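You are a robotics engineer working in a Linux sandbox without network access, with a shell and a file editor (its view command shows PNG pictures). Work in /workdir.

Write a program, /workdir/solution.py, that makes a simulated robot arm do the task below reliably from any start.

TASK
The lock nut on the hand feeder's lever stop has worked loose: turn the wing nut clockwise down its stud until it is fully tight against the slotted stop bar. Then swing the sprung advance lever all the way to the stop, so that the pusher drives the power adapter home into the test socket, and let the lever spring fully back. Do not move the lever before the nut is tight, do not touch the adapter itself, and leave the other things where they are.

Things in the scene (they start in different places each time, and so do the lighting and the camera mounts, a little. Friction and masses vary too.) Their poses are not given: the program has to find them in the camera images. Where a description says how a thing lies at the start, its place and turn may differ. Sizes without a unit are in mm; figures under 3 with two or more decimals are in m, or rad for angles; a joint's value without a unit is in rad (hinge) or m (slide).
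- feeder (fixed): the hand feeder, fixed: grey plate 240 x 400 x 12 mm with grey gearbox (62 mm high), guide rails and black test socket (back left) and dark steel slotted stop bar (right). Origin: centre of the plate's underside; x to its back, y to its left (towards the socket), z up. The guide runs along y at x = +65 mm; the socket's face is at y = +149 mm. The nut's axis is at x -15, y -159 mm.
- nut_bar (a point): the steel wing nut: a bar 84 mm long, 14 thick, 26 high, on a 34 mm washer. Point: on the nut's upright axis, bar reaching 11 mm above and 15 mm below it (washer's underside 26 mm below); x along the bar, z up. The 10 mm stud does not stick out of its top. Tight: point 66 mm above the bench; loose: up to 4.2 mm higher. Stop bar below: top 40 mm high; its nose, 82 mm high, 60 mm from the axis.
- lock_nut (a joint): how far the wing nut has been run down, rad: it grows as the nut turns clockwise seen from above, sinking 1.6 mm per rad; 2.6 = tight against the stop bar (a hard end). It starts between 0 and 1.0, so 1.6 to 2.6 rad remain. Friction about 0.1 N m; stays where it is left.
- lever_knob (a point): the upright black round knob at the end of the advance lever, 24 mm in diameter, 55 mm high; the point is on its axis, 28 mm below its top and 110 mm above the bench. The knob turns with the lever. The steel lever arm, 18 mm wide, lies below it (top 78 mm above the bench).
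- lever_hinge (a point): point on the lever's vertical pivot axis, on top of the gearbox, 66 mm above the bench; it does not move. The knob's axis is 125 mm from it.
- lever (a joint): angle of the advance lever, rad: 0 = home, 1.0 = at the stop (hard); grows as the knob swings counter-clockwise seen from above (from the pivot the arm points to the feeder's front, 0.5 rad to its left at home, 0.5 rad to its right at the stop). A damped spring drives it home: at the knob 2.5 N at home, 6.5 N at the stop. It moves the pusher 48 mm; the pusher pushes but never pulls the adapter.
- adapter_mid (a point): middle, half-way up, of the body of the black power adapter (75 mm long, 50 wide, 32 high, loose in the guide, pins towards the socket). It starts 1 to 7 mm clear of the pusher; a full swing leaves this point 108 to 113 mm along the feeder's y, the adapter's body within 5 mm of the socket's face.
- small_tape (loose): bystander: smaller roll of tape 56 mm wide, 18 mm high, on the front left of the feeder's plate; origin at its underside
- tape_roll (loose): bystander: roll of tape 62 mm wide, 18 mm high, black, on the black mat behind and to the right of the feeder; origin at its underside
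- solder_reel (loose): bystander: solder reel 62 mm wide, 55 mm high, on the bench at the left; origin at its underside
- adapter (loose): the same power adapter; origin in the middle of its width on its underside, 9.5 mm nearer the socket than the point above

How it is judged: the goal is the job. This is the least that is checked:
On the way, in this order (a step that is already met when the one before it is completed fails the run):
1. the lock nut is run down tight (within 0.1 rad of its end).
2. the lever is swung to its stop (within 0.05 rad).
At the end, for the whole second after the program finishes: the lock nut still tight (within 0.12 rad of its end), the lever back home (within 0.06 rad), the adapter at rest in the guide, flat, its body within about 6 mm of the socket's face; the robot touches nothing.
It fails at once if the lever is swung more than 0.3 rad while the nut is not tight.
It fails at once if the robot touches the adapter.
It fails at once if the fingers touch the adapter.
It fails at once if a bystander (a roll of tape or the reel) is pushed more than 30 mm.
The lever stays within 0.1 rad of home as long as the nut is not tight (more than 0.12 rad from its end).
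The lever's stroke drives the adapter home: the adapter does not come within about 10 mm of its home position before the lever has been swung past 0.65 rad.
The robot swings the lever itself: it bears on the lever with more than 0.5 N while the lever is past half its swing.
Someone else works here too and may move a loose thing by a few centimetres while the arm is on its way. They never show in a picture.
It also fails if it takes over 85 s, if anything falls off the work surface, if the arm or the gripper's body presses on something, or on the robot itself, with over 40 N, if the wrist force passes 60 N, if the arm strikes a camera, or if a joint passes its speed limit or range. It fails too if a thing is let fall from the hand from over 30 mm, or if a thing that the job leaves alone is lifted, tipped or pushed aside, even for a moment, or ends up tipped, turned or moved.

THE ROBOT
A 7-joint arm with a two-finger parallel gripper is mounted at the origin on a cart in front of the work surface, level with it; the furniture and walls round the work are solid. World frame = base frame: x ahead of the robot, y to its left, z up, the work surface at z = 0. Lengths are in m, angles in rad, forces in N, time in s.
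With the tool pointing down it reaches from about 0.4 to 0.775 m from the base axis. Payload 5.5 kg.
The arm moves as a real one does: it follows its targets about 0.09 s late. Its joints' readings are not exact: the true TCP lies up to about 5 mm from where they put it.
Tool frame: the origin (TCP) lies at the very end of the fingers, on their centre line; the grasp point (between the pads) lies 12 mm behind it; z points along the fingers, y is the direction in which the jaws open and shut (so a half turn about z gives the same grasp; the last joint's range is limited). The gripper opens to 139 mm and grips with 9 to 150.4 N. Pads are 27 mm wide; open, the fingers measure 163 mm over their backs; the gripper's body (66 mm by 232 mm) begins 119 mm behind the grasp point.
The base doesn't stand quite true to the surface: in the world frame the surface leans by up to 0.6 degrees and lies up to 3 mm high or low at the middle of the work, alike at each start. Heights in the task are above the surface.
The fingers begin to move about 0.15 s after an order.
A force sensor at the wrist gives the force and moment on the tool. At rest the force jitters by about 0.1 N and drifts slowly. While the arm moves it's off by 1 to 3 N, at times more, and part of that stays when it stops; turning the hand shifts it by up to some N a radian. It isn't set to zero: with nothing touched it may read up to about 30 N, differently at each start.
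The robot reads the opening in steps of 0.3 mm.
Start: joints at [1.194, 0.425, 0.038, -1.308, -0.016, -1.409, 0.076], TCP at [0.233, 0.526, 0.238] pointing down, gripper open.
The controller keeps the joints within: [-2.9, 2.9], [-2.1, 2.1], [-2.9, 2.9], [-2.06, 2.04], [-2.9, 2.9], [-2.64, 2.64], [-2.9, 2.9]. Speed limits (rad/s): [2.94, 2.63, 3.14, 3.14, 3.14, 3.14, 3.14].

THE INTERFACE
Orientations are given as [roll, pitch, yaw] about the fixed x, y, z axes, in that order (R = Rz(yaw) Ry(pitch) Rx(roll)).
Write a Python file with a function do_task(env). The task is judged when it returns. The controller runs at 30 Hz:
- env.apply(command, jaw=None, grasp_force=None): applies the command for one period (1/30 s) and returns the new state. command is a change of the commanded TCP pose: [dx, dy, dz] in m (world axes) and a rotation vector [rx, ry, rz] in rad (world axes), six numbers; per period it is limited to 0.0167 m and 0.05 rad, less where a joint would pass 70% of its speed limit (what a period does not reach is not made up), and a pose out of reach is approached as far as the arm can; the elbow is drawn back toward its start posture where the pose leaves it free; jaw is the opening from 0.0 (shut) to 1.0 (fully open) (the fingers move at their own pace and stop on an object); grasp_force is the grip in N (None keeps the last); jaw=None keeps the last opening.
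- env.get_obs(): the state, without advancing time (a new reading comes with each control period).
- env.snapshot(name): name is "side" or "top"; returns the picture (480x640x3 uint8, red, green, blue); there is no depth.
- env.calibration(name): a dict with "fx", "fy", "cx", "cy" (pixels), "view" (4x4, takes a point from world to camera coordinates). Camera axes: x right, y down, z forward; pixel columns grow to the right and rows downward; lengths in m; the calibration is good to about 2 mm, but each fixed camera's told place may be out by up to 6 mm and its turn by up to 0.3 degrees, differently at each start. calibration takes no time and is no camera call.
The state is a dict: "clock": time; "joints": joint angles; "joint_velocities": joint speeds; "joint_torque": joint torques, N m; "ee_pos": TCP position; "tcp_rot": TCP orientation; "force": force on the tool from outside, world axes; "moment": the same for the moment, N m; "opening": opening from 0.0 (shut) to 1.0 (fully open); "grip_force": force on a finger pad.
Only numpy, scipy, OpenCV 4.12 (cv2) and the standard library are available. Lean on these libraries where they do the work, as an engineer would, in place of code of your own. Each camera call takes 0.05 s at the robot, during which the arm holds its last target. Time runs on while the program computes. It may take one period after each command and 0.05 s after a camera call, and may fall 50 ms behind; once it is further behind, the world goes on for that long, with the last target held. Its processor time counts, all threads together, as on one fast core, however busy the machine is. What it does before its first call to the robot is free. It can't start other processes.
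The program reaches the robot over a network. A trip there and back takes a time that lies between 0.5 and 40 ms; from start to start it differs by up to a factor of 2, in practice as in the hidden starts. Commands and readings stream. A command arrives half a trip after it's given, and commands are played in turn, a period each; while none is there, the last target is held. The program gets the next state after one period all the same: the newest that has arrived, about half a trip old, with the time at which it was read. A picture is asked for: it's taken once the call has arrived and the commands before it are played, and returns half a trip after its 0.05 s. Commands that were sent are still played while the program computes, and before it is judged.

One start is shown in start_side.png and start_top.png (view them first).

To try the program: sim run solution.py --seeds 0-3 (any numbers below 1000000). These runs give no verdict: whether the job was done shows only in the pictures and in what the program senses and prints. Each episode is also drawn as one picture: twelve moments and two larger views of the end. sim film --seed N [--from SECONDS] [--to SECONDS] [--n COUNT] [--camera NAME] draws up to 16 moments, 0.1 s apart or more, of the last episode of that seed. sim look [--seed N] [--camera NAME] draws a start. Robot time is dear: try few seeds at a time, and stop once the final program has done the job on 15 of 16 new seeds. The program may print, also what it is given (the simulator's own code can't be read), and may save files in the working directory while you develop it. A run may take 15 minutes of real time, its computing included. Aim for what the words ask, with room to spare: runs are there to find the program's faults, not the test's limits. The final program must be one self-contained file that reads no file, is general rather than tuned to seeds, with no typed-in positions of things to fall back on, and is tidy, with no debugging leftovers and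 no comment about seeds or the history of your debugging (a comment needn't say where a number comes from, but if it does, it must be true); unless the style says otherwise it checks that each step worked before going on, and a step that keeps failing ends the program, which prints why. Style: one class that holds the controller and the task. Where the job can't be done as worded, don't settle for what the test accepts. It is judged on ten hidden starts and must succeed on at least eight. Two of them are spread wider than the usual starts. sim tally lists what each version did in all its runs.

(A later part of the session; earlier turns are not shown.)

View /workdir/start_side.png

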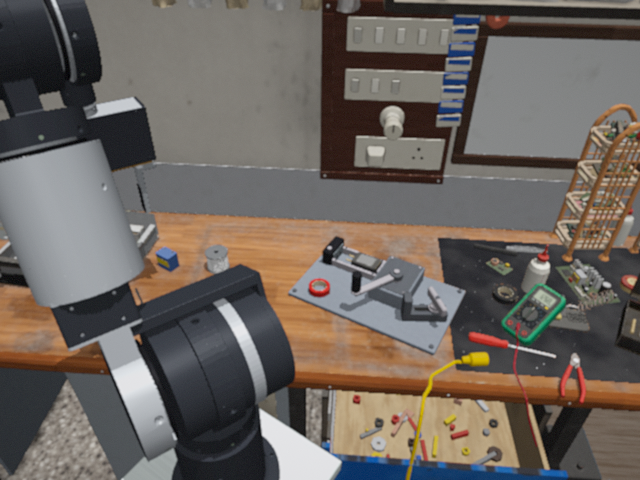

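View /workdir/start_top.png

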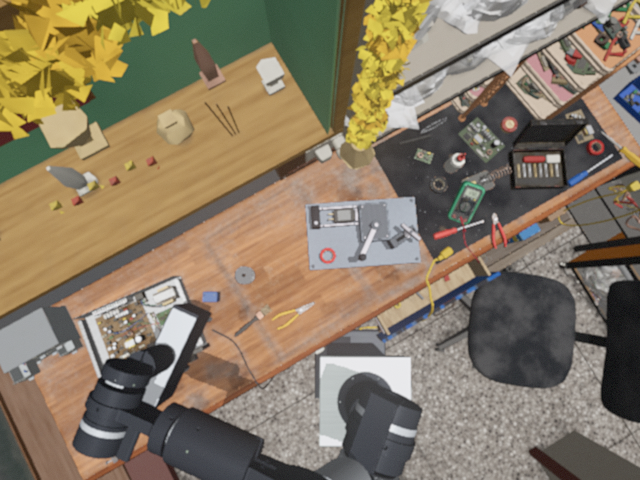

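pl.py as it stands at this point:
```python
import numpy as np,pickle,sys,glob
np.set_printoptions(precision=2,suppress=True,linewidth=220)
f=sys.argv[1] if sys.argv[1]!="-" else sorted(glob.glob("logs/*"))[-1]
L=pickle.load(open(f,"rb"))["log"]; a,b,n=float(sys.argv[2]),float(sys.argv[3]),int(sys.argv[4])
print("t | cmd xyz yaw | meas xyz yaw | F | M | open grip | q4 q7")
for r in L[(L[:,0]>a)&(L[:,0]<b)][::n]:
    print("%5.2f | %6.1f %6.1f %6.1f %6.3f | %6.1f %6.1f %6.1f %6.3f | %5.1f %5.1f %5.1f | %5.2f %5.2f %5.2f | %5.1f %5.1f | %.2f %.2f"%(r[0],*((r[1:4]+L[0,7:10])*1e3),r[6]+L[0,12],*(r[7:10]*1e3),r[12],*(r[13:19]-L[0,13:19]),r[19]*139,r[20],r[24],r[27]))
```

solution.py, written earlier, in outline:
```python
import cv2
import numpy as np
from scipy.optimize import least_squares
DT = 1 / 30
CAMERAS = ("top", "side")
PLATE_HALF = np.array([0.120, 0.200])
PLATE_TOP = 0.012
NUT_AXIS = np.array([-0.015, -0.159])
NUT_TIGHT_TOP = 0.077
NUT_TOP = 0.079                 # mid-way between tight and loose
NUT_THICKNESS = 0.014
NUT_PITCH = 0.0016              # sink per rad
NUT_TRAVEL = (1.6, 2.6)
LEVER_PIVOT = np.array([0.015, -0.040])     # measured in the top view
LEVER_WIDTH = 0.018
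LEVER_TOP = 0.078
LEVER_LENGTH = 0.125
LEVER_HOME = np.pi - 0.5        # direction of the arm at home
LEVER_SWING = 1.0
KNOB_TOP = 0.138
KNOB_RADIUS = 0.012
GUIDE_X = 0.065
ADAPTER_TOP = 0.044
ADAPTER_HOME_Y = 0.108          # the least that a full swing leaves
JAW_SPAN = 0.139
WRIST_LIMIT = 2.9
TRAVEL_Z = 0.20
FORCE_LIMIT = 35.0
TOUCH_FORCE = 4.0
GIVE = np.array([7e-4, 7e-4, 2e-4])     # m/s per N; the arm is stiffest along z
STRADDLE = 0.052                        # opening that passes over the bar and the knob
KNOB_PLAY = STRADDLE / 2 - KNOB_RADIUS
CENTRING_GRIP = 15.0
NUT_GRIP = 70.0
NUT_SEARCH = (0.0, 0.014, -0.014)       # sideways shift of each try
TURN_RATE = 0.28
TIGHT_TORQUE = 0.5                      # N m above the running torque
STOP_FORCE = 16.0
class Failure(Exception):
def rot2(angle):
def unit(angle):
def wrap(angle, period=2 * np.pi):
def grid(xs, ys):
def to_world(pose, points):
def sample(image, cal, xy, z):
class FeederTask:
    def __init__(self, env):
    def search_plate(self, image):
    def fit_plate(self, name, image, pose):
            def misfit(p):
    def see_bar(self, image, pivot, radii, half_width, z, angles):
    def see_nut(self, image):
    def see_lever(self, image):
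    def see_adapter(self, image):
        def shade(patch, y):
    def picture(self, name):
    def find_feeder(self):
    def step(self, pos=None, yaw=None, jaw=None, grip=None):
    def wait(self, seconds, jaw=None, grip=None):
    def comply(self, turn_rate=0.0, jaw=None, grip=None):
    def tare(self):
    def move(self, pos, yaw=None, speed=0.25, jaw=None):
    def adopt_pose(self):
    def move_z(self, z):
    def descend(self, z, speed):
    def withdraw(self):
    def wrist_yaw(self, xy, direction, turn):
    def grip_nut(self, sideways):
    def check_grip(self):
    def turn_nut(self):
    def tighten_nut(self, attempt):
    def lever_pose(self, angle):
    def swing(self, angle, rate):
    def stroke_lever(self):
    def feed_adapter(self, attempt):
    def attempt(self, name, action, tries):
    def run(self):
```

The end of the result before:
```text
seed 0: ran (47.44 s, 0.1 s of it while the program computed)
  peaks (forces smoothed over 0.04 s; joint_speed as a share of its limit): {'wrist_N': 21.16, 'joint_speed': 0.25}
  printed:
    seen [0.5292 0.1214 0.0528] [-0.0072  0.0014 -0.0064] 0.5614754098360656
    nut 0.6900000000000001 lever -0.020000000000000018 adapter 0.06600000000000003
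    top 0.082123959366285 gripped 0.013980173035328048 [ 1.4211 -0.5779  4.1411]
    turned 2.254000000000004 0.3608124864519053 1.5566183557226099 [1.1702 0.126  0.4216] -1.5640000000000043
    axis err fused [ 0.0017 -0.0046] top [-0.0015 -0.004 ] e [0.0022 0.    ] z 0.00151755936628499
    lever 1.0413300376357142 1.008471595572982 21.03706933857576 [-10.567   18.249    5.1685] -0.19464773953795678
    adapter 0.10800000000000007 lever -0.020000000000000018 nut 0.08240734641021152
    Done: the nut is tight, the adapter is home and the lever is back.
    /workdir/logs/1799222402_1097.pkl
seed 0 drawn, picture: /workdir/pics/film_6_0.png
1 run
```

View /workdir/pics/film_6_0.png

```bash
cd /workdir; python3 pl.py - 6 46 7; cat > fin.py <<'E'
import numpy as np,pickle,glob,sys,cv2
from solution import *
class E:
    def __init__(s,d): s.d=d
    def calibration(s,n): return s.d["cal"][n]
    def get_obs(s): return dict(ee_pos=np.zeros(3),tcp_rot=np.zeros(3),force=np.zeros(3),moment=np.zeros(3))
if __name__=="__main__":
  T_=[]
  for f in sorted(glob.glob("logs/*"))[-int(sys.argv[1]):]:
    d=pickle.load(open(f,"rb")); T=FeederTask(E(d)); im=d["pics"][0][1].astype(np.float32)
    p,_=T.fit_plate("top",im,T.search_plate(im))
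    G=to_world(p,grid(np.arange(.14,-.14,-.001),np.arange(.22,-.22,-.001)))
    T_.append(np.hstack([sample(i,d["cal"]["top"],G,.044) for i in (d["pics"][0][1],d["fin"]["top"])]))
  if len(T_)%2: T_.append(T_[0]*0)
  cv2.imwrite("v.png",np.vstack([np.hstack(T_[i:i+2]) for i in range(0,len(T_),2)])[...,::-1])
E
python3 fin.py 1
```

View /workdir/v.png

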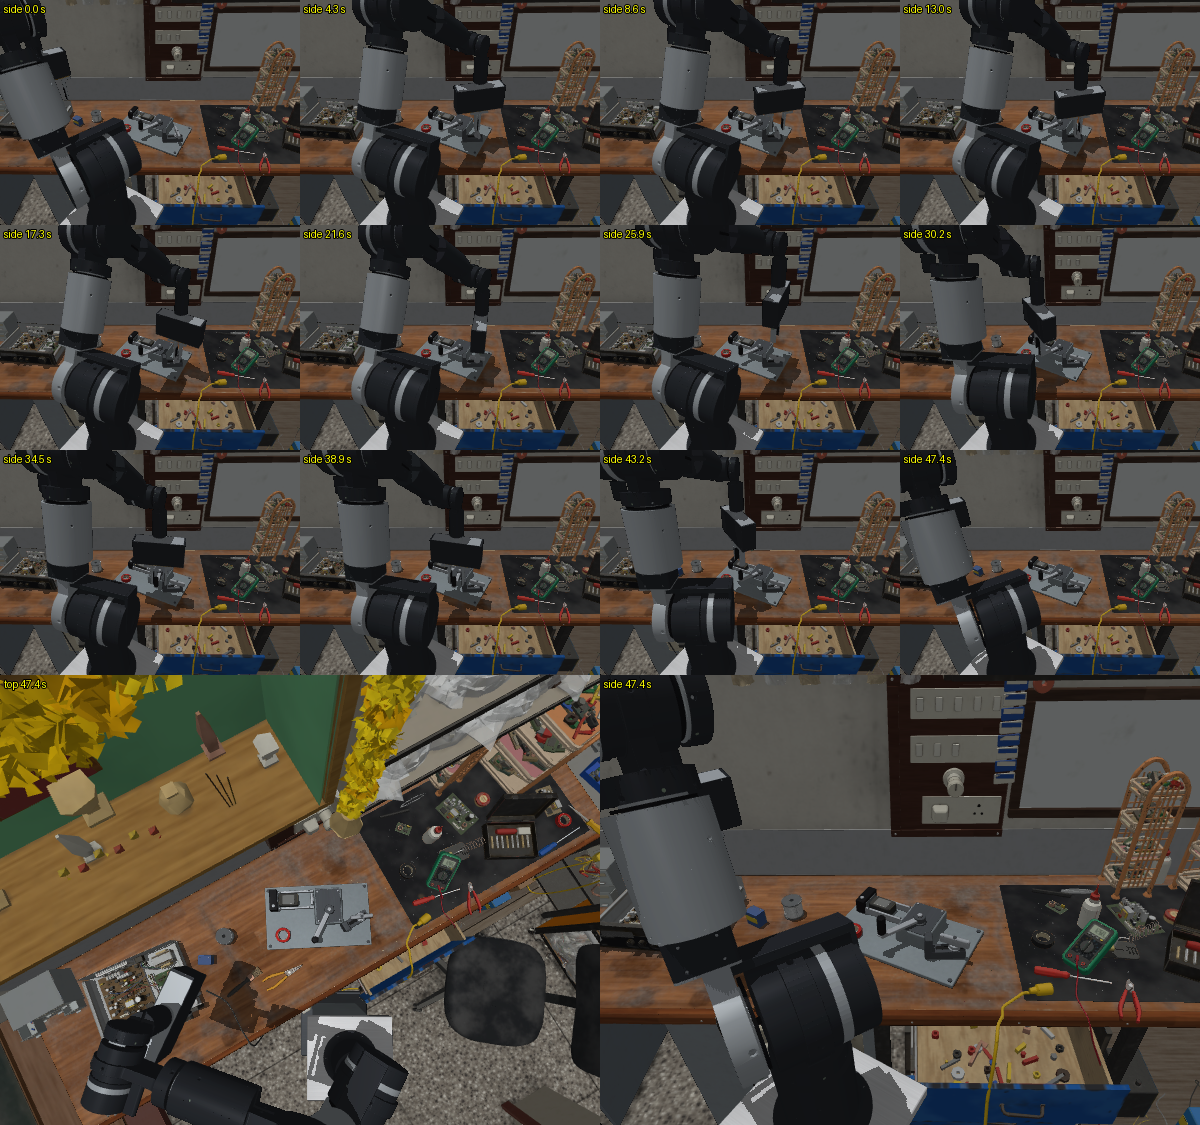

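```text
t | cmd xyz yaw | meas xyz yaw | F | M | open grip | q4 q7
 6.01 |  519.4  -37.5   85.7  0.743 |  519.8  -37.2   87.1  0.743 |   0.4   0.2   0.1 | -0.08  0.07  0.04 |   0.3   0.0 | -1.67 -0.80
 6.24 |  519.4  -37.5   84.0  0.743 |  519.9  -37.2   85.7  0.743 |   0.3   0.3  -0.1 | -0.08  0.07  0.03 |   0.3   0.0 | -1.68 -0.80
 6.47 |  519.4  -37.5   82.4  0.743 |  519.7  -37.2   83.5  0.743 |   0.3   0.4   0.1 | -0.07  0.08  0.03 |   0.3   0.0 | -1.68 -0.80
 6.71 |  519.4  -37.5   83.1  0.743 |  519.9  -37.2   82.1  0.743 |  -1.7   1.5  13.3 |  0.31  0.55  0.03 |   0.3   6.7 | -1.68 -0.80
 6.94 |  519.4  -37.5   87.5  0.743 |  518.8  -37.3   83.1  0.743 |   0.2   0.3  -0.5 | -0.07  0.09  0.02 |   0.3   0.0 | -1.68 -0.79
 7.17 |  519.4  -37.5   90.1  0.743 |  519.8  -37.3   89.9  0.743 |   0.3   0.4   0.5 | -0.08  0.07  0.04 |   0.3   0.0 | -1.68 -0.79
 7.41 |  519.4  -37.5   90.1  0.743 |  520.0  -37.2   90.5  0.743 |   0.3   0.1  -0.1 | -0.06  0.08  0.04 |   0.3   0.0 | -1.68 -0.79
 7.64 |  519.4  -37.5   90.1  0.743 |  520.1  -37.2   90.4  0.743 |   0.6   0.2  -0.1 | -0.08  0.07  0.03 |   8.7   0.0 | -1.68 -0.79
 7.88 |  519.4  -37.5   90.1  0.743 |  519.7  -37.2   90.5  0.743 |   0.6   0.4  -0.4 | -0.09  0.07  0.03 |  50.9   0.0 | -1.68 -0.79
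 8.11 |  519.4  -37.5   90.1  0.743 |  519.5  -37.2   90.4  0.743 |   0.8   0.1  -0.2 | -0.08  0.07  0.03 |  51.9   0.0 | -1.68 -0.79
 8.34 |  519.4  -37.5   89.7  0.743 |  519.4  -37.2   90.4  0.743 |   0.5   0.3   0.0 | -0.07  0.07  0.03 |  51.9   0.0 | -1.68 -0.79
 8.57 |  519.4  -37.5   86.9  0.743 |  519.6  -37.2   89.4  0.743 |   0.6  -0.0  -0.2 | -0.07  0.07  0.02 |  51.9   0.0 | -1.68 -0.78
 8.81 |  519.4  -37.5   84.1  0.743 |  519.7  -37.2   86.1  0.743 |   0.6   0.0  -0.2 | -0.08  0.08  0.04 |  51.9   0.0 | -1.69 -0.78
 9.04 |  519.4  -37.5   81.3  0.743 |  519.6  -37.2   82.9  0.743 |   0.3  -0.0   0.2 | -0.07  0.09  0.05 |  51.9   0.0 | -1.69 -0.78
 9.28 |  519.4  -37.5   78.5  0.743 |  519.6  -37.2   80.1  0.743 |   0.5   0.2   0.3 | -0.07  0.07  0.03 |  51.9   0.0 | -1.69 -0.78
 9.51 |  519.4  -37.5   75.7  0.743 |  519.6  -37.2   77.2  0.743 |   0.4   0.2  -0.2 | -0.09  0.08  0.03 |  51.9   0.0 | -1.70 -0.78
 9.74 |  519.4  -37.5   72.9  0.743 |  519.6  -37.3   74.5  0.743 |   0.2  -0.0  -0.0 | -0.08  0.08  0.04 |  51.9   0.0 | -1.70 -0.78
 9.97 |  519.4  -37.5   70.1  0.743 |  519.6  -37.2   71.7  0.743 |   0.0   0.1   0.0 | -0.08  0.08  0.04 |  51.9   0.0 | -1.70 -0.78
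10.21 |  519.4  -37.5   67.3  0.743 |  519.6  -37.2   68.8  0.743 |   0.3   0.2  -0.2 | -0.08  0.08  0.03 |  51.9   0.0 | -1.71 -0.78
10.44 |  519.4  -37.5   64.5  0.743 |  519.6  -37.2   66.1  0.743 |   0.4   0.4   0.2 | -0.07  0.07  0.04 |  51.9   0.0 | -1.71 -0.78
10.68 |  519.4  -37.5   63.1  0.743 |  519.5  -37.2   63.4  0.743 |   0.5   0.0   0.1 | -0.07  0.09  0.04 |  51.9   0.0 | -1.71 -0.78
10.91 |  519.4  -37.5   63.1  0.743 |  519.6  -37.2   63.2  0.743 |   0.8   0.1   0.0 | -0.08  0.08  0.03 |  51.9   0.0 | -1.71 -0.78
11.14 |  519.4  -37.5   63.1  0.743 |  519.4  -37.3   63.0  0.743 |   0.2  -0.1   0.1 | -0.07  0.08  0.03 |  51.9   0.0 | -1.71 -0.78
11.38 |  519.4  -37.5   63.1  0.743 |  519.3  -37.2   62.9  0.743 |   0.4  -0.2  -0.2 | -0.07  0.07  0.03 |  49.7   0.0 | -1.71 -0.78
11.61 |  519.3  -37.5   63.1  0.743 |  519.4  -37.2   63.1  0.743 |   0.3  -0.0  -0.1 | -0.07  0.07  0.04 |  43.8   0.0 | -1.72 -0.78
11.84 |  519.3  -37.5   63.1  0.743 |  519.5  -37.3   63.3  0.743 |   0.4  -0.1  -0.0 | -0.08  0.08  0.03 |  37.9   0.0 | -1.72 -0.78
12.07 |  519.3  -37.5   63.1  0.743 |  519.5  -37.2   63.4  0.743 |   0.5   0.2  -0.1 | -0.07  0.09  0.04 |  32.3   0.0 | -1.72 -0.78
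12.31 |  519.3  -37.5   63.1  0.743 |  519.5  -37.2   63.3  0.743 |   0.4   0.1   0.1 | -0.07  0.07  0.04 |  26.4   0.0 | -1.72 -0.78
12.54 |  519.5  -37.7   63.1  0.743 |  520.3  -38.0   63.5  0.743 |   6.3  -4.6  -3.7 | -1.42 -1.43 -0.04 |  20.8   3.6 | -1.72 -0.78
12.78 |  520.9  -38.9   62.7  0.743 |  522.1  -39.9   63.9  0.741 |  10.3  -9.2 -12.1 | -2.64 -2.58  0.01 |  14.9   6.7 | -1.71 -0.78
13.01 |  521.7  -39.7   62.5  0.743 |  522.7  -40.5   63.9  0.742 |   1.4  -2.6   7.2 | -0.74  0.02 -0.06 |  14.0  15.0 | -1.71 -0.78
13.24 |  521.7  -40.0   62.9  0.743 |  522.7  -40.5   63.9  0.742 |   1.2  -1.7   5.5 | -0.53 -0.02 -0.07 |  14.0  15.0 | -1.71 -0.78
13.47 |  521.9  -40.4   63.0  0.743 |  522.7  -40.5   63.9  0.743 |   2.2  -2.6   3.6 | -0.78 -0.40 -0.04 |  14.0  15.0 | -1.71 -0.78
13.71 |  522.1  -40.7   63.3  0.743 |  522.7  -40.6   63.9  0.743 |   1.4  -1.5   6.6 | -0.45 -0.09 -0.04 |  14.0  70.0 | -1.71 -0.78
13.94 |  522.3  -40.9   63.5  0.743 |  522.7  -40.6   63.9  0.743 |   2.4  -1.2   2.2 | -0.43 -0.47 -0.05 |  14.0  70.0 | -1.71 -0.79
14.18 |  522.6  -41.0   63.7  0.739 |  522.7  -40.6   63.9  0.743 |   1.6  -0.2   4.2 | -0.16 -0.24 -0.04 |  14.0  70.0 | -1.71 -0.79
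14.41 |  522.7  -41.2   63.9  0.721 |  522.8  -40.6   63.9  0.732 |   1.0   0.1   4.3 | -0.03 -0.02  0.12 |  14.0  70.0 | -1.71 -0.78
14.64 |  522.8  -41.1   63.9  0.686 |  522.8  -40.7   63.9  0.703 |   1.6   0.5  -1.6 |  0.18 -0.25  0.12 |  14.0  70.0 | -1.70 -0.75
14.88 |  523.0  -41.0   63.7  0.634 |  522.9  -40.7   63.8  0.659 |   1.4  -0.2  -3.3 | -0.02 -0.16  0.13 |  14.0  70.0 | -1.70 -0.71
15.11 |  523.0  -41.0   63.5  0.570 |  523.0  -40.8   63.7  0.600 |   0.5   0.2  -1.6 | -0.11  0.13  0.14 |  14.0  70.0 | -1.70 -0.66
15.34 |  523.0  -41.1   63.3  0.505 |  523.1  -40.9   63.6  0.534 |  -0.1  -1.1  -1.6 | -0.30  0.25  0.15 |  14.0  70.0 | -1.69 -0.60
15.57 |  522.9  -41.3   63.1  0.439 |  523.1  -41.1   63.5  0.469 |   0.1  -1.6   0.2 | -0.34  0.29  0.15 |  14.0  70.0 | -1.69 -0.54
15.81 |  522.9  -41.5   63.0  0.374 |  523.2  -41.2   63.4  0.404 |   0.5  -1.2   0.2 | -0.31  0.27  0.16 |  14.0  70.0 | -1.69 -0.48
16.04 |  522.9  -41.6   63.0  0.309 |  523.2  -41.3   63.3  0.338 |   1.0  -1.5   0.6 | -0.30  0.21  0.17 |  14.0  70.0 | -1.68 -0.42
16.27 |  523.0  -41.9   62.9  0.243 |  523.3  -41.5   63.2  0.273 |   1.2  -1.4   0.2 | -0.29  0.12  0.17 |  14.0  70.0 | -1.68 -0.36
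16.51 |  523.0  -42.1   62.8  0.178 |  523.3  -41.6   63.1  0.208 |   1.2  -0.3   0.8 | -0.13  0.14  0.18 |  14.0  70.0 | -1.68 -0.30
16.74 |  523.1  -42.1   62.7  0.113 |  523.3  -41.8   63.0  0.142 |   1.3  -0.5   0.1 | -0.09  0.11  0.19 |  14.0  70.0 | -1.68 -0.24
16.98 |  523.2  -42.2   62.6  0.047 |  523.3  -41.9   62.9  0.077 |   0.8  -0.9   0.0 | -0.14  0.18  0.21 |  14.0  70.0 | -1.67 -0.18
17.21 |  523.3  -42.4   62.5 -0.018 |  523.4  -42.1   62.8  0.012 |   0.8  -0.9  -0.1 | -0.09  0.34  0.22 |  14.0  70.0 | -1.67 -0.11
17.44 |  523.3  -42.5   62.4 -0.083 |  523.3  -42.2   62.6 -0.054 |   0.3  -1.2  -0.6 | -0.13  0.44  0.23 |  14.0  70.0 | -1.67 -0.05
17.68 |  523.2  -42.6   62.3 -0.149 |  523.4  -42.3   62.5 -0.119 |  -0.4  -0.6   0.1 | -0.10  0.53  0.24 |  14.0  70.0 | -1.67 0.01
17.91 |  523.1  -42.8   62.1 -0.214 |  523.3  -42.5   62.4 -0.184 |   0.4  -0.8  -0.9 | -0.14  0.44  0.25 |  14.0  70.0 | -1.67 0.07
18.14 |  523.0  -43.0   62.0 -0.279 |  523.3  -42.6   62.3 -0.250 |  -0.2  -1.4   0.1 | -0.11  0.48  0.26 |  14.0  70.0 | -1.67 0.14
18.38 |  523.0  -43.2   61.9 -0.345 |  523.2  -42.8   62.2 -0.315 |   0.6  -0.8   0.5 | -0.04  0.45  0.26 |  14.0  70.0 | -1.67 0.20
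18.61 |  522.9  -43.3   61.8 -0.410 |  523.2  -42.9   62.1 -0.380 |   0.2  -0.5   0.2 |  0.07  0.45  0.29 |  14.0  70.0 | -1.67 0.26
18.84 |  522.9  -43.4   61.7 -0.475 |  523.1  -43.1   62.0 -0.446 |   0.1  -0.3  -0.5 |  0.10  0.45  0.28 |  14.0  70.0 | -1.66 0.32
19.07 |  522.9  -43.5   61.6 -0.541 |  523.1  -43.2   61.9 -0.511 |   0.0  -1.2  -0.2 |  0.12  0.49  0.30 |  14.0  70.0 | -1.66 0.39
19.31 |  522.7  -43.7   61.5 -0.606 |  523.0  -43.3   61.8 -0.576 |  -0.0  -0.7  -0.1 |  0.19  0.51  0.30 |  14.0  70.0 | -1.66 0.45
19.54 |  522.7  -43.8   61.4 -0.671 |  522.9  -43.4   61.7 -0.642 |   0.3  -0.9   0.4 |  0.24  0.50  0.32 |  14.0  70.0 | -1.66 0.51
19.77 |  522.6  -43.9   61.3 -0.737 |  522.8  -43.5   61.6 -0.707 |  -0.3  -0.5   0.8 |  0.28  0.68  0.32 |  14.0  70.0 | -1.66 0.58
20.01 |  522.6  -44.0   61.2 -0.802 |  522.7  -43.7   61.5 -0.772 |   0.4  -0.7  -1.0 |  0.25  0.43  0.34 |  14.0  70.0 | -1.66 0.64
20.24 |  522.4  -44.1   61.1 -0.867 |  522.6  -43.8   61.4 -0.838 |  -0.7  -0.4   1.0 |  0.41  0.72  0.35 |  14.0  70.0 | -1.66 0.70
20.48 |  522.4  -44.2   61.0 -0.933 |  522.5  -43.9   61.3 -0.903 |   0.4  -0.7  -0.9 |  0.34  0.40  0.35 |  14.0  70.0 | -1.66 0.77
20.71 |  522.3  -44.3   60.9 -0.998 |  522.4  -43.9   61.2 -0.968 |  -0.1  -0.3  -0.2 |  0.47  0.67  0.36 |  14.0  70.0 | -1.66 0.83
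20.94 |  522.2  -44.4   60.8 -1.063 |  522.3  -44.0   61.1 -1.034 |   0.3  -1.2  -1.1 |  0.41  0.33  0.37 |  14.0  70.0 | -1.66 0.90
21.18 |  522.1  -44.5   60.7 -1.129 |  522.2  -44.1   61.0 -1.099 |  -0.3  -0.3   1.3 |  0.60  0.63  0.38 |  14.0  70.0 | -1.66 0.96
21.41 |  522.0  -44.5   60.6 -1.194 |  522.0  -44.2   60.9 -1.164 |  -0.9   0.7   1.2 |  0.61  0.71  0.37 |  14.0  70.0 | -1.66 1.02
21.64 |  521.7  -44.5   60.5 -1.259 |  521.9  -44.2   60.8 -1.230 |  -2.0  -0.2  -2.8 |  0.51  1.09  0.38 |  14.0  70.0 | -1.66 1.09
21.88 |  521.2  -44.6   60.2 -1.325 |  521.8  -44.2   60.6 -1.295 |  -3.0  -0.3   0.7 |  0.69  1.42  0.41 |  14.0  70.0 | -1.66 1.15
22.11 |  520.6  -44.5   60.3 -1.390 |  521.6  -44.3   60.5 -1.360 |  -1.7   0.3   6.1 |  0.87  1.07  0.39 |  14.0  70.0 | -1.66 1.22
22.34 |  520.4  -44.5   60.4 -1.455 |  521.4  -44.3   60.4 -1.426 |   0.9   0.1   2.9 |  0.69  0.27  0.40 |  14.0  70.0 | -1.66 1.28
22.57 |  520.6  -44.5   60.3 -1.511 |  521.3  -44.3   60.4 -1.489 |   2.1  -1.0  -3.5 |  0.40 -0.27  1.12 |  13.7  70.1 | -1.66 1.35
22.81 |  521.0  -44.9   60.2 -1.511 |  521.2  -44.3   60.4 -1.509 |   3.5  -3.3  -3.2 | -0.23 -0.66  1.55 |  14.0  70.2 | -1.66 1.37
23.04 |  521.4  -45.2   60.1 -1.511 |  521.2  -44.4   60.4 -1.511 |   1.8   0.1   0.5 |  0.72 -0.03  1.58 |  14.0  70.2 | -1.67 1.38
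23.27 |  521.4  -45.1   60.2 -1.502 |  521.3  -44.4   60.3 -1.506 |  -0.2   1.8   2.0 |  1.21  0.47  1.43 |  14.0  70.2 | -1.67 1.38
23.51 |  521.3  -44.8   60.2 -1.493 |  521.3  -44.4   60.4 -1.498 |   0.0   1.9  -0.4 |  1.25  0.43  1.26 |  14.0  70.1 | -1.68 1.38
23.74 |  521.3  -44.7   60.2 -1.491 |  521.3  -44.6   60.4 -1.492 |  -0.1  -1.1  -0.1 |  0.13  0.52  0.32 |  15.8   0.0 | -1.68 1.38
23.98 |  521.3  -44.7   60.2 -1.491 |  521.5  -45.0   60.6 -1.493 |   0.3  -1.3  -0.2 |  0.15  0.44  0.30 |  51.3   0.0 | -1.68 1.39
24.21 |  521.3  -44.7   67.2 -1.491 |  521.8  -44.7   61.2 -1.492 |   1.4  -1.2  -0.7 |  0.13  0.31  0.33 |  51.9   0.0 | -1.68 1.39
24.44 |  521.3  -44.7   97.0 -1.491 |  520.9  -44.6   80.7 -1.492 |  -0.5  -1.8  -0.7 |  0.15  0.43  0.32 |  51.9   0.0 | -1.66 1.40
24.68 |  521.3  -44.7  139.5 -1.491 |  521.8  -44.5  120.4 -1.491 |   0.0  -0.8   0.1 |  0.14  0.44  0.31 |  51.9   0.0 | -1.62 1.41
24.91 |  521.3  -44.7  178.4 -1.491 |  522.2  -44.5  163.6 -1.491 |  -0.2  -0.4   0.0 |  0.14  0.44  0.33 |  51.9   0.0 | -1.56 1.42
25.14 |  521.3  -44.7  198.9 -1.491 |  522.3  -44.5  194.1 -1.491 |   0.1  -1.8   1.3 |  0.14  0.45  0.32 |  51.9   0.0 | -1.51 1.43
25.38 |  521.3  -44.7  200.0 -1.491 |  521.7  -44.5  200.5 -1.491 |   0.2  -1.2   0.0 |  0.14  0.46  0.32 |  51.9   0.0 | -1.50 1.44
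25.61 |  520.0  -42.3  200.0 -1.478 |  521.6  -44.4  199.9 -1.491 |   0.8  -1.6  -0.1 |  0.11  0.40  0.31 |  51.9   0.0 | -1.50 1.44
25.84 |  508.1  -18.7  200.0 -1.355 |  514.2  -33.5  199.3 -1.427 |   1.0  -2.8   0.3 | -0.01  0.37  0.29 |  51.9   0.0 | -1.53 1.40
26.07 |  486.8   23.3  200.0 -1.134 |  497.0    2.1  200.4 -1.244 |   0.3  -2.4   0.9 |  0.03  0.40  0.29 |  51.9   0.0 | -1.59 1.30
26.31 |  462.5   71.5  200.0 -0.881 |  473.4   49.6  200.9 -0.997 |   0.8  -0.8  -0.7 |  0.02  0.43  0.27 |  51.9   0.0 | -1.66 1.18
26.54 |  442.2  111.5  200.0 -0.671 |  450.4   95.4  201.3 -0.759 |   1.0   0.3  -0.8 |  0.05  0.43  0.25 |  51.9   0.0 | -1.71 1.05
26.77 |  432.0  131.7  200.0 -0.565 |  434.9  126.2  201.3 -0.599 |  -0.6  -0.1  -0.5 |  0.07  0.43  0.23 |  51.9   0.0 | -1.74 0.97
27.01 |  431.4  132.8  200.0 -0.559 |  431.3  133.2  200.8 -0.558 |   0.6  -0.9   0.2 | -0.03  0.38  0.22 |  51.9   0.0 | -1.74 0.95
27.24 |  431.4  132.8  192.9 -0.559 |  431.7  132.3  199.9 -0.560 |  -0.0  -0.8   0.3 | -0.09  0.45  0.22 |  51.9   0.0 | -1.74 0.95
27.48 |  431.4  132.8  154.8 -0.559 |  433.0  133.3  172.7 -0.559 |   0.1   0.1   0.0 | -0.05  0.36  0.23 |  51.9   0.0 | -1.79 0.95
27.71 |  431.4  132.8  151.5 -0.559 |  430.8  132.6  150.3 -0.559 |   0.4  -0.6  -0.1 | -0.06  0.37  0.21 |  51.9   0.0 | -1.82 0.94
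27.94 |  431.4  132.8  151.5 -0.559 |  431.6  133.0  151.9 -0.559 |   0.6  -1.0  -0.1 | -0.06  0.35  0.22 |  51.9   0.0 | -1.81 0.94
28.18 |  431.4  132.8  150.9 -0.559 |  432.0  133.2  152.7 -0.559 |   0.7  -0.8   0.1 | -0.05  0.36  0.21 |  51.9   0.0 | -1.81 0.94
28.41 |  431.4  132.8  146.2 -0.559 |  432.6  133.4  149.3 -0.559 |   0.6  -1.0   0.4 | -0.04  0.34  0.22 |  51.9   0.0 | -1.81 0.93
28.64 |  431.4  132.8  141.5 -0.559 |  431.8  133.1  143.9 -0.559 |   0.6  -0.7  -0.0 | -0.04  0.36  0.22 |  51.9   0.0 | -1.82 0.93
28.88 |  431.4  132.8  136.9 -0.559 |  431.7  133.1  139.3 -0.559 |   0.2  -0.9  -0.2 | -0.06  0.37  0.22 |  51.9   0.0 | -1.82 0.93
29.11 |  431.4  132.8  132.2 -0.559 |  431.7  133.1  134.6 -0.559 |   0.9  -0.6   0.3 | -0.06  0.37  0.22 |  51.9   0.0 | -1.83 0.93
29.34 |  431.4  132.8  127.5 -0.559 |  431.6  133.0  129.9 -0.559 |   0.8  -0.4   0.4 | -0.05  0.37  0.21 |  51.9   0.0 | -1.83 0.92
29.57 |  431.4  132.8  122.9 -0.559 |  431.6  133.0  125.2 -0.559 |   0.4  -0.7  -0.2 | -0.05  0.36  0.21 |  51.9   0.0 | -1.84 0.92
29.81 |  431.4  132.8  118.2 -0.559 |  431.6  133.0  120.6 -0.559 |   0.7  -0.1   0.1 | -0.05  0.37  0.21 |  51.9   0.0 | -1.84 0.92
30.04 |  431.4  132.8  113.5 -0.559 |  431.6  133.0  115.9 -0.559 |   0.6  -0.9  -0.0 | -0.05  0.36  0.23 |  51.9   0.0 | -1.85 0.92
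30.27 |  431.4  132.8  108.9 -0.559 |  431.6  133.0  111.2 -0.559 |   1.0  -0.7   0.1 | -0.05  0.37  0.22 |  51.9   0.0 | -1.85 0.91
30.51 |  431.4  132.8  104.5 -0.559 |  431.6  133.0  106.6 -0.559 |   0.7  -0.7  -0.3 | -0.05  0.36  0.22 |  51.9   0.0 | -1.86 0.91
30.74 |  431.4  132.8  104.5 -0.559 |  431.3  132.9  104.5 -0.559 |   0.6  -0.5   0.1 | -0.05  0.36  0.21 |  51.9   0.0 | -1.86 0.91
30.98 |  431.4  132.8  104.5 -0.559 |  431.1  132.8  104.6 -0.559 |   0.5  -0.9   0.3 | -0.06  0.36  0.22 |  51.9   0.0 | -1.86 0.91
31.21 |  430.4  130.7  104.5 -0.541 |  431.4  132.5  104.7 -0.552 |   0.5  -0.8   0.3 | -0.07  0.38  0.23 |  51.9   0.0 | -1.86 0.90
31.44 |  427.9  124.7  104.5 -0.489 |  429.1  128.7  104.1 -0.515 |   0.5  -0.7   0.3 | -0.04  0.35  0.21 |  51.9   0.0 | -1.87 0.86
31.68 |  424.9  116.4  104.5 -0.419 |  426.4  120.4  104.8 -0.453 |   1.4   1.8  -0.1 |  0.50  0.21  0.22 |  51.9   1.2 | -1.88 0.78
31.91 |  422.6  107.9  104.5 -0.349 |  424.2  112.6  104.8 -0.383 |   2.7   1.9  -3.5 |  0.59 -0.14  0.17 |  51.9   1.6 | -1.89 0.70
32.14 |  420.8   99.3  104.5 -0.279 |  422.1  104.1  104.8 -0.313 |   2.1   2.7  -2.4 |  0.67 -0.16  0.16 |  52.2   1.7 | -1.91 0.61
32.38 |  419.6   90.6  104.5 -0.209 |  420.7   95.5  104.8 -0.243 |   2.7   2.8  -3.4 |  0.77 -0.22  0.13 |  52.2   1.9 | -1.91 0.52
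32.61 |  419.1   81.8  104.5 -0.139 |  419.8   86.9  104.8 -0.173 |   2.7   3.0  -3.5 |  0.84 -0.25  0.14 |  52.2   2.0 | -1.92 0.43
32.84 |  419.1   73.0  104.5 -0.069 |  419.6   78.1  104.7 -0.103 |   2.9   3.5  -4.1 |  0.94 -0.24  0.11 |  52.2   2.1 | -1.93 0.34
33.08 |  419.8   64.2  104.5  0.001 |  419.9   69.4  104.7 -0.033 |   2.9   4.4  -3.8 |  1.02 -0.21  0.09 |  52.2   2.3 | -1.93 0.25
33.31 |  421.1   55.5  104.5  0.071 |  420.9   60.8  104.7  0.037 |   2.5   5.2  -4.4 |  1.14 -0.19  0.08 |  52.2   2.4 | -1.93 0.16
33.54 |  423.0   46.9  104.5  0.141 |  422.3   52.1  104.7  0.107 |   3.8   4.6  -1.1 |  1.29 -0.66  0.01 |  52.2   2.4 | -1.93 0.07
33.77 |  425.5   38.5  104.5  0.211 |  424.3   43.7  105.0  0.177 |   0.4   4.9  -5.0 |  1.25  0.50  0.11 |  52.2   2.8 | -1.93 -0.02
34.01 |  428.5   30.4  104.5  0.280 |  427.0   35.5  104.9  0.247 |  -0.5   5.3  -3.6 |  1.33  0.54  0.11 |  52.2   2.9 | -1.92 -0.11
34.24 |  431.4   23.9  104.5  0.336 |  429.9   28.0  104.9  0.310 |  -0.9   5.3  -4.3 |  1.32  0.61  0.08 |  52.2   3.0 | -1.92 -0.19
34.48 |  433.8   19.1  104.5  0.378 |  432.5   22.5  104.9  0.358 |  -1.1   5.8  -4.1 |  1.34  0.66  0.08 |  52.2   3.0 | -1.91 -0.25
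34.71 |  435.8   15.6  104.5  0.411 |  434.6   18.5  104.8  0.396 |  -1.9   5.2  -3.4 |  1.33  0.81  0.07 |  52.2   3.0 | -1.91 -0.30
34.94 |  437.4   12.9  104.5  0.435 |  436.2   15.7  104.8  0.425 |  -2.8   5.3  -2.7 |  1.30  1.04  0.11 |  52.2   3.1 | -1.90 -0.33
35.17 |  438.6   10.9  104.5  0.454 |  437.6   13.3  104.8  0.447 |  -2.6   4.9  -2.8 |  1.28  1.04  0.10 |  52.2   3.1 | -1.90 -0.36
35.41 |  439.7    9.2  104.5  0.470 |  438.7   11.6  104.8  0.464 |  -3.1   5.4  -2.9 |  1.27  1.06  0.09 |  52.2   3.1 | -1.90 -0.38
35.64 |  440.9    7.5  104.5  0.487 |  439.8    9.9  104.8  0.480 |  -2.7   5.1  -2.8 |  1.26  1.09  0.09 |  52.2   3.2 | -1.89 -0.41
35.88 |  442.0    5.8  104.5  0.503 |  440.9    8.2  104.8  0.497 |  -3.5   5.2  -3.0 |  1.26  1.13  0.08 |  52.2   3.2 | -1.89 -0.43
36.11 |  443.2    4.1  104.5  0.519 |  442.1    6.5  104.8  0.513 |  -3.5   5.2  -2.7 |  1.27  1.16  0.09 |  52.2   3.2 | -1.88 -0.45
36.34 |  444.5    2.5  104.5  0.536 |  443.2    4.8  104.8  0.529 |  -3.5   5.1  -2.8 |  1.28  1.20  0.08 |  52.2   3.3 | -1.88 -0.47
36.58 |  445.7    0.8  104.5  0.552 |  444.4    3.2  104.8  0.546 |  -3.6   5.4  -2.9 |  1.29  1.23  0.07 |  52.2   3.3 | -1.88 -0.49
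36.81 |  447.0   -0.8  104.5  0.568 |  445.6    1.6  104.7  0.562 |  -3.9   5.0  -2.7 |  1.25  1.27  0.09 |  52.2   3.3 | -1.87 -0.51
37.04 |  448.3   -2.3  104.5  0.585 |  446.7    0.3  104.7  0.578 |  -5.2   8.1  -0.8 |  2.16  1.71  0.07 |  52.2   5.1 | -1.87 -0.53
37.27 |  449.1   -3.2  104.5  0.594 |  447.1    0.4  104.5  0.593 |  -9.4  15.5   4.8 |  4.26  2.85  0.06 |  52.2   9.3 | -1.87 -0.55
37.51 |  449.1   -3.2  104.5  0.594 |  447.1    0.4  104.5  0.594 |  -9.9  17.6   5.1 |  4.80  2.99  0.03 |  52.2  10.2 | -1.87 -0.55
37.74 |  448.3   -2.3  104.5  0.584 |  447.0    0.4  104.5  0.592 |  -7.5  16.2   3.5 |  4.40  2.28 -0.02 |  52.2   9.0 | -1.87 -0.55
37.98 |  445.0    1.8  104.5  0.542 |  446.1    0.6  104.6  0.564 |  -2.1   4.8   3.7 |  1.40  0.98  0.05 |  52.2   3.1 | -1.87 -0.52
38.21 |  439.6    9.4  104.5  0.469 |  442.1    5.8  104.6  0.505 |  -1.6   4.4   4.3 |  1.30  0.86  0.05 |  52.2   2.8 | -1.88 -0.45
38.44 |  434.3   18.2  104.5  0.387 |  436.6   14.5  104.7  0.425 |  -1.2   4.2   3.3 |  1.22  0.79  0.08 |  52.2   2.6 | -1.89 -0.36
38.67 |  429.8   27.4  104.5  0.305 |  431.8   23.5  104.7  0.343 |  -1.4   4.5   2.5 |  1.18  0.78  0.09 |  52.2   2.5 | -1.89 -0.26
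38.91 |  426.0   36.9  104.5  0.224 |  427.7   32.9  104.8  0.262 |  -1.4   3.5   4.0 |  1.14  0.78  0.12 |  52.2   2.3 | -1.90 -0.15
39.14 |  423.1   46.8  104.5  0.142 |  424.5   42.5  104.8  0.180 |  -1.6   4.0   3.8 |  1.08  0.80  0.12 |  52.2   2.2 | -1.90 -0.05
39.38 |  420.9   56.8  104.5  0.060 |  422.0   52.5  104.9  0.098 |  -1.0   3.6   0.5 |  0.96  0.68  0.15 |  52.2   2.0 | -1.90 0.05
39.61 |  419.5   67.0  104.5 -0.021 |  420.2   62.6  105.3  0.017 |   2.5   3.7  -2.5 |  0.78 -0.11  0.10 |  52.2   1.7 | -1.90 0.15
39.84 |  419.0   77.2  104.5 -0.103 |  419.4   72.9  105.2 -0.065 |  -1.7   3.1   1.1 |  0.91  0.91  0.21 |  52.2   1.7 | -1.90 0.25
40.08 |  419.4   87.5  104.5 -0.185 |  419.6   83.2  105.2 -0.147 |  -2.1   3.1   0.7 |  0.88  0.82  0.23 |  52.2   1.6 | -1.89 0.36
40.31 |  420.5   97.7  104.5 -0.266 |  420.4   93.4  105.2 -0.228 |  -0.6   3.4   0.1 |  0.81  0.72  0.23 |  51.9   1.4 | -1.88 0.45
40.54 |  422.5  107.8  104.5 -0.348 |  422.2  103.5  105.3 -0.310 |   0.0   2.2   0.8 |  0.72  0.62  0.24 |  51.9   1.2 | -1.87 0.55
40.77 |  425.3  117.6  104.5 -0.429 |  424.7  113.4  105.3 -0.392 |  -0.1   1.7   0.3 |  0.63  0.55  0.23 |  51.9   1.1 | -1.86 0.65
41.01 |  428.0  125.0  104.5 -0.492 |  427.7  121.9  105.2 -0.465 |   0.8  -0.6  -0.1 | -0.09  0.34  0.20 |  51.9   0.0 | -1.84 0.74
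41.24 |  430.1  129.9  104.5 -0.534 |  429.8  127.8  105.0 -0.517 |   1.1  -0.8   0.0 | -0.05  0.35  0.20 |  51.9   0.0 | -1.83 0.80
41.48 |  431.6  133.1  104.5 -0.562 |  431.3  131.5  104.9 -0.551 |   0.9  -0.4  -0.4 | -0.04  0.37  0.21 |  51.9   0.0 | -1.82 0.84
41.71 |  431.6  133.1  104.5 -0.562 |  431.6  134.1  104.6 -0.562 |   0.6  -0.6  -0.4 | -0.01  0.37  0.22 |  51.9   0.0 | -1.82 0.85
41.94 |  431.6  133.1  104.5 -0.562 |  431.9  133.8  104.4 -0.562 |   0.8  -1.0  -0.2 | -0.04  0.35  0.22 |  51.9   0.0 | -1.82 0.86
42.17 |  431.6  133.1  118.5 -0.562 |  430.3  132.7  107.1 -0.562 |   0.9  -1.3  -1.8 | -0.06  0.41  0.22 |  51.9   0.0 | -1.82 0.86
42.41 |  431.6  133.1  158.5 -0.562 |  431.1  133.0  138.6 -0.562 |   0.7  -0.9  -0.7 | -0.05  0.35  0.21 |  51.9   0.0 | -1.78 0.87
42.64 |  431.6  133.1  193.6 -0.562 |  432.0  133.6  181.2 -0.562 |   1.2  -1.5   1.0 | -0.06  0.37  0.21 |  51.9   0.0 | -1.71 0.89
42.88 |  431.6  133.1  200.0 -0.562 |  432.3  133.6  200.9 -0.562 |   1.1  -0.6   1.2 | -0.05  0.36  0.24 |  51.9   0.0 | -1.68 0.89
43.11 |  431.5  133.3  200.0 -0.561 |  432.2  133.5  200.5 -0.562 |   0.7  -0.3  -0.1 | -0.05  0.36  0.22 |  51.9   0.0 | -1.68 0.90
43.34 |  425.9  144.3  201.1 -0.513 |  429.8  136.4  199.7 -0.546 |   0.9  -1.7  -0.2 | -0.16  0.31  0.20 |  51.9   0.0 | -1.69 0.89
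43.58 |  412.1  171.5  203.8 -0.394 |  419.6  157.2  202.6 -0.457 |   1.8  -1.3  -0.9 | -0.13  0.32  0.20 |  51.9   0.0 | -1.70 0.86
43.81 |  391.2  212.6  207.8 -0.214 |  401.6  193.2  206.3 -0.301 |   1.3  -1.4   0.9 | -0.16  0.28  0.18 |  51.9   0.0 | -1.71 0.81
44.04 |  365.2  263.9  212.8  0.010 |  377.0  240.0  210.6 -0.095 |   0.8  -1.5   0.8 | -0.14  0.26  0.15 |  51.9   0.0 | -1.71 0.74
44.27 |  336.3  321.0  218.3  0.260 |  348.9  294.9  216.7  0.146 |   2.1   0.2  -0.7 | -0.13  0.21  0.10 |  51.9   0.0 | -1.69 0.64
44.51 |  307.0  378.7  223.9  0.512 |  319.3  353.0  222.9  0.400 |   1.8   1.5   0.0 | -0.09  0.17  0.08 |  51.9   0.0 | -1.65 0.54
44.74 |  279.9  432.2  229.1  0.746 |  290.7  409.0  228.2  0.645 |   0.3  -0.4  -1.5 | -0.08  0.13  0.03 |  51.9   0.0 | -1.59 0.42
44.98 |  257.4  476.6  233.5  0.940 |  265.5  458.0  232.7  0.860 |   1.1   0.4  -0.3 | -0.02  0.08  0.02 |  51.9   0.0 | -1.51 0.32
45.21 |  241.4  508.1  236.5  1.078 |  246.1  495.8  236.1  1.025 |  -0.4  -0.2   0.8 |  0.05  0.07  0.02 |  51.9   0.0 | -1.44 0.23
45.44 |  233.4  523.9  238.1  1.147 |  235.1  519.0  238.0  1.125 |  -0.3   0.4  -0.5 |  0.07  0.04  0.00 |  51.9   0.0 | -1.39 0.17
45.67 |  232.6  525.5  238.2  1.154 |  232.6  525.8  238.4  1.155 |   0.1   0.3  -0.0 |  0.03  0.01  0.00 |  51.9   0.0 | -1.37 0.15
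```

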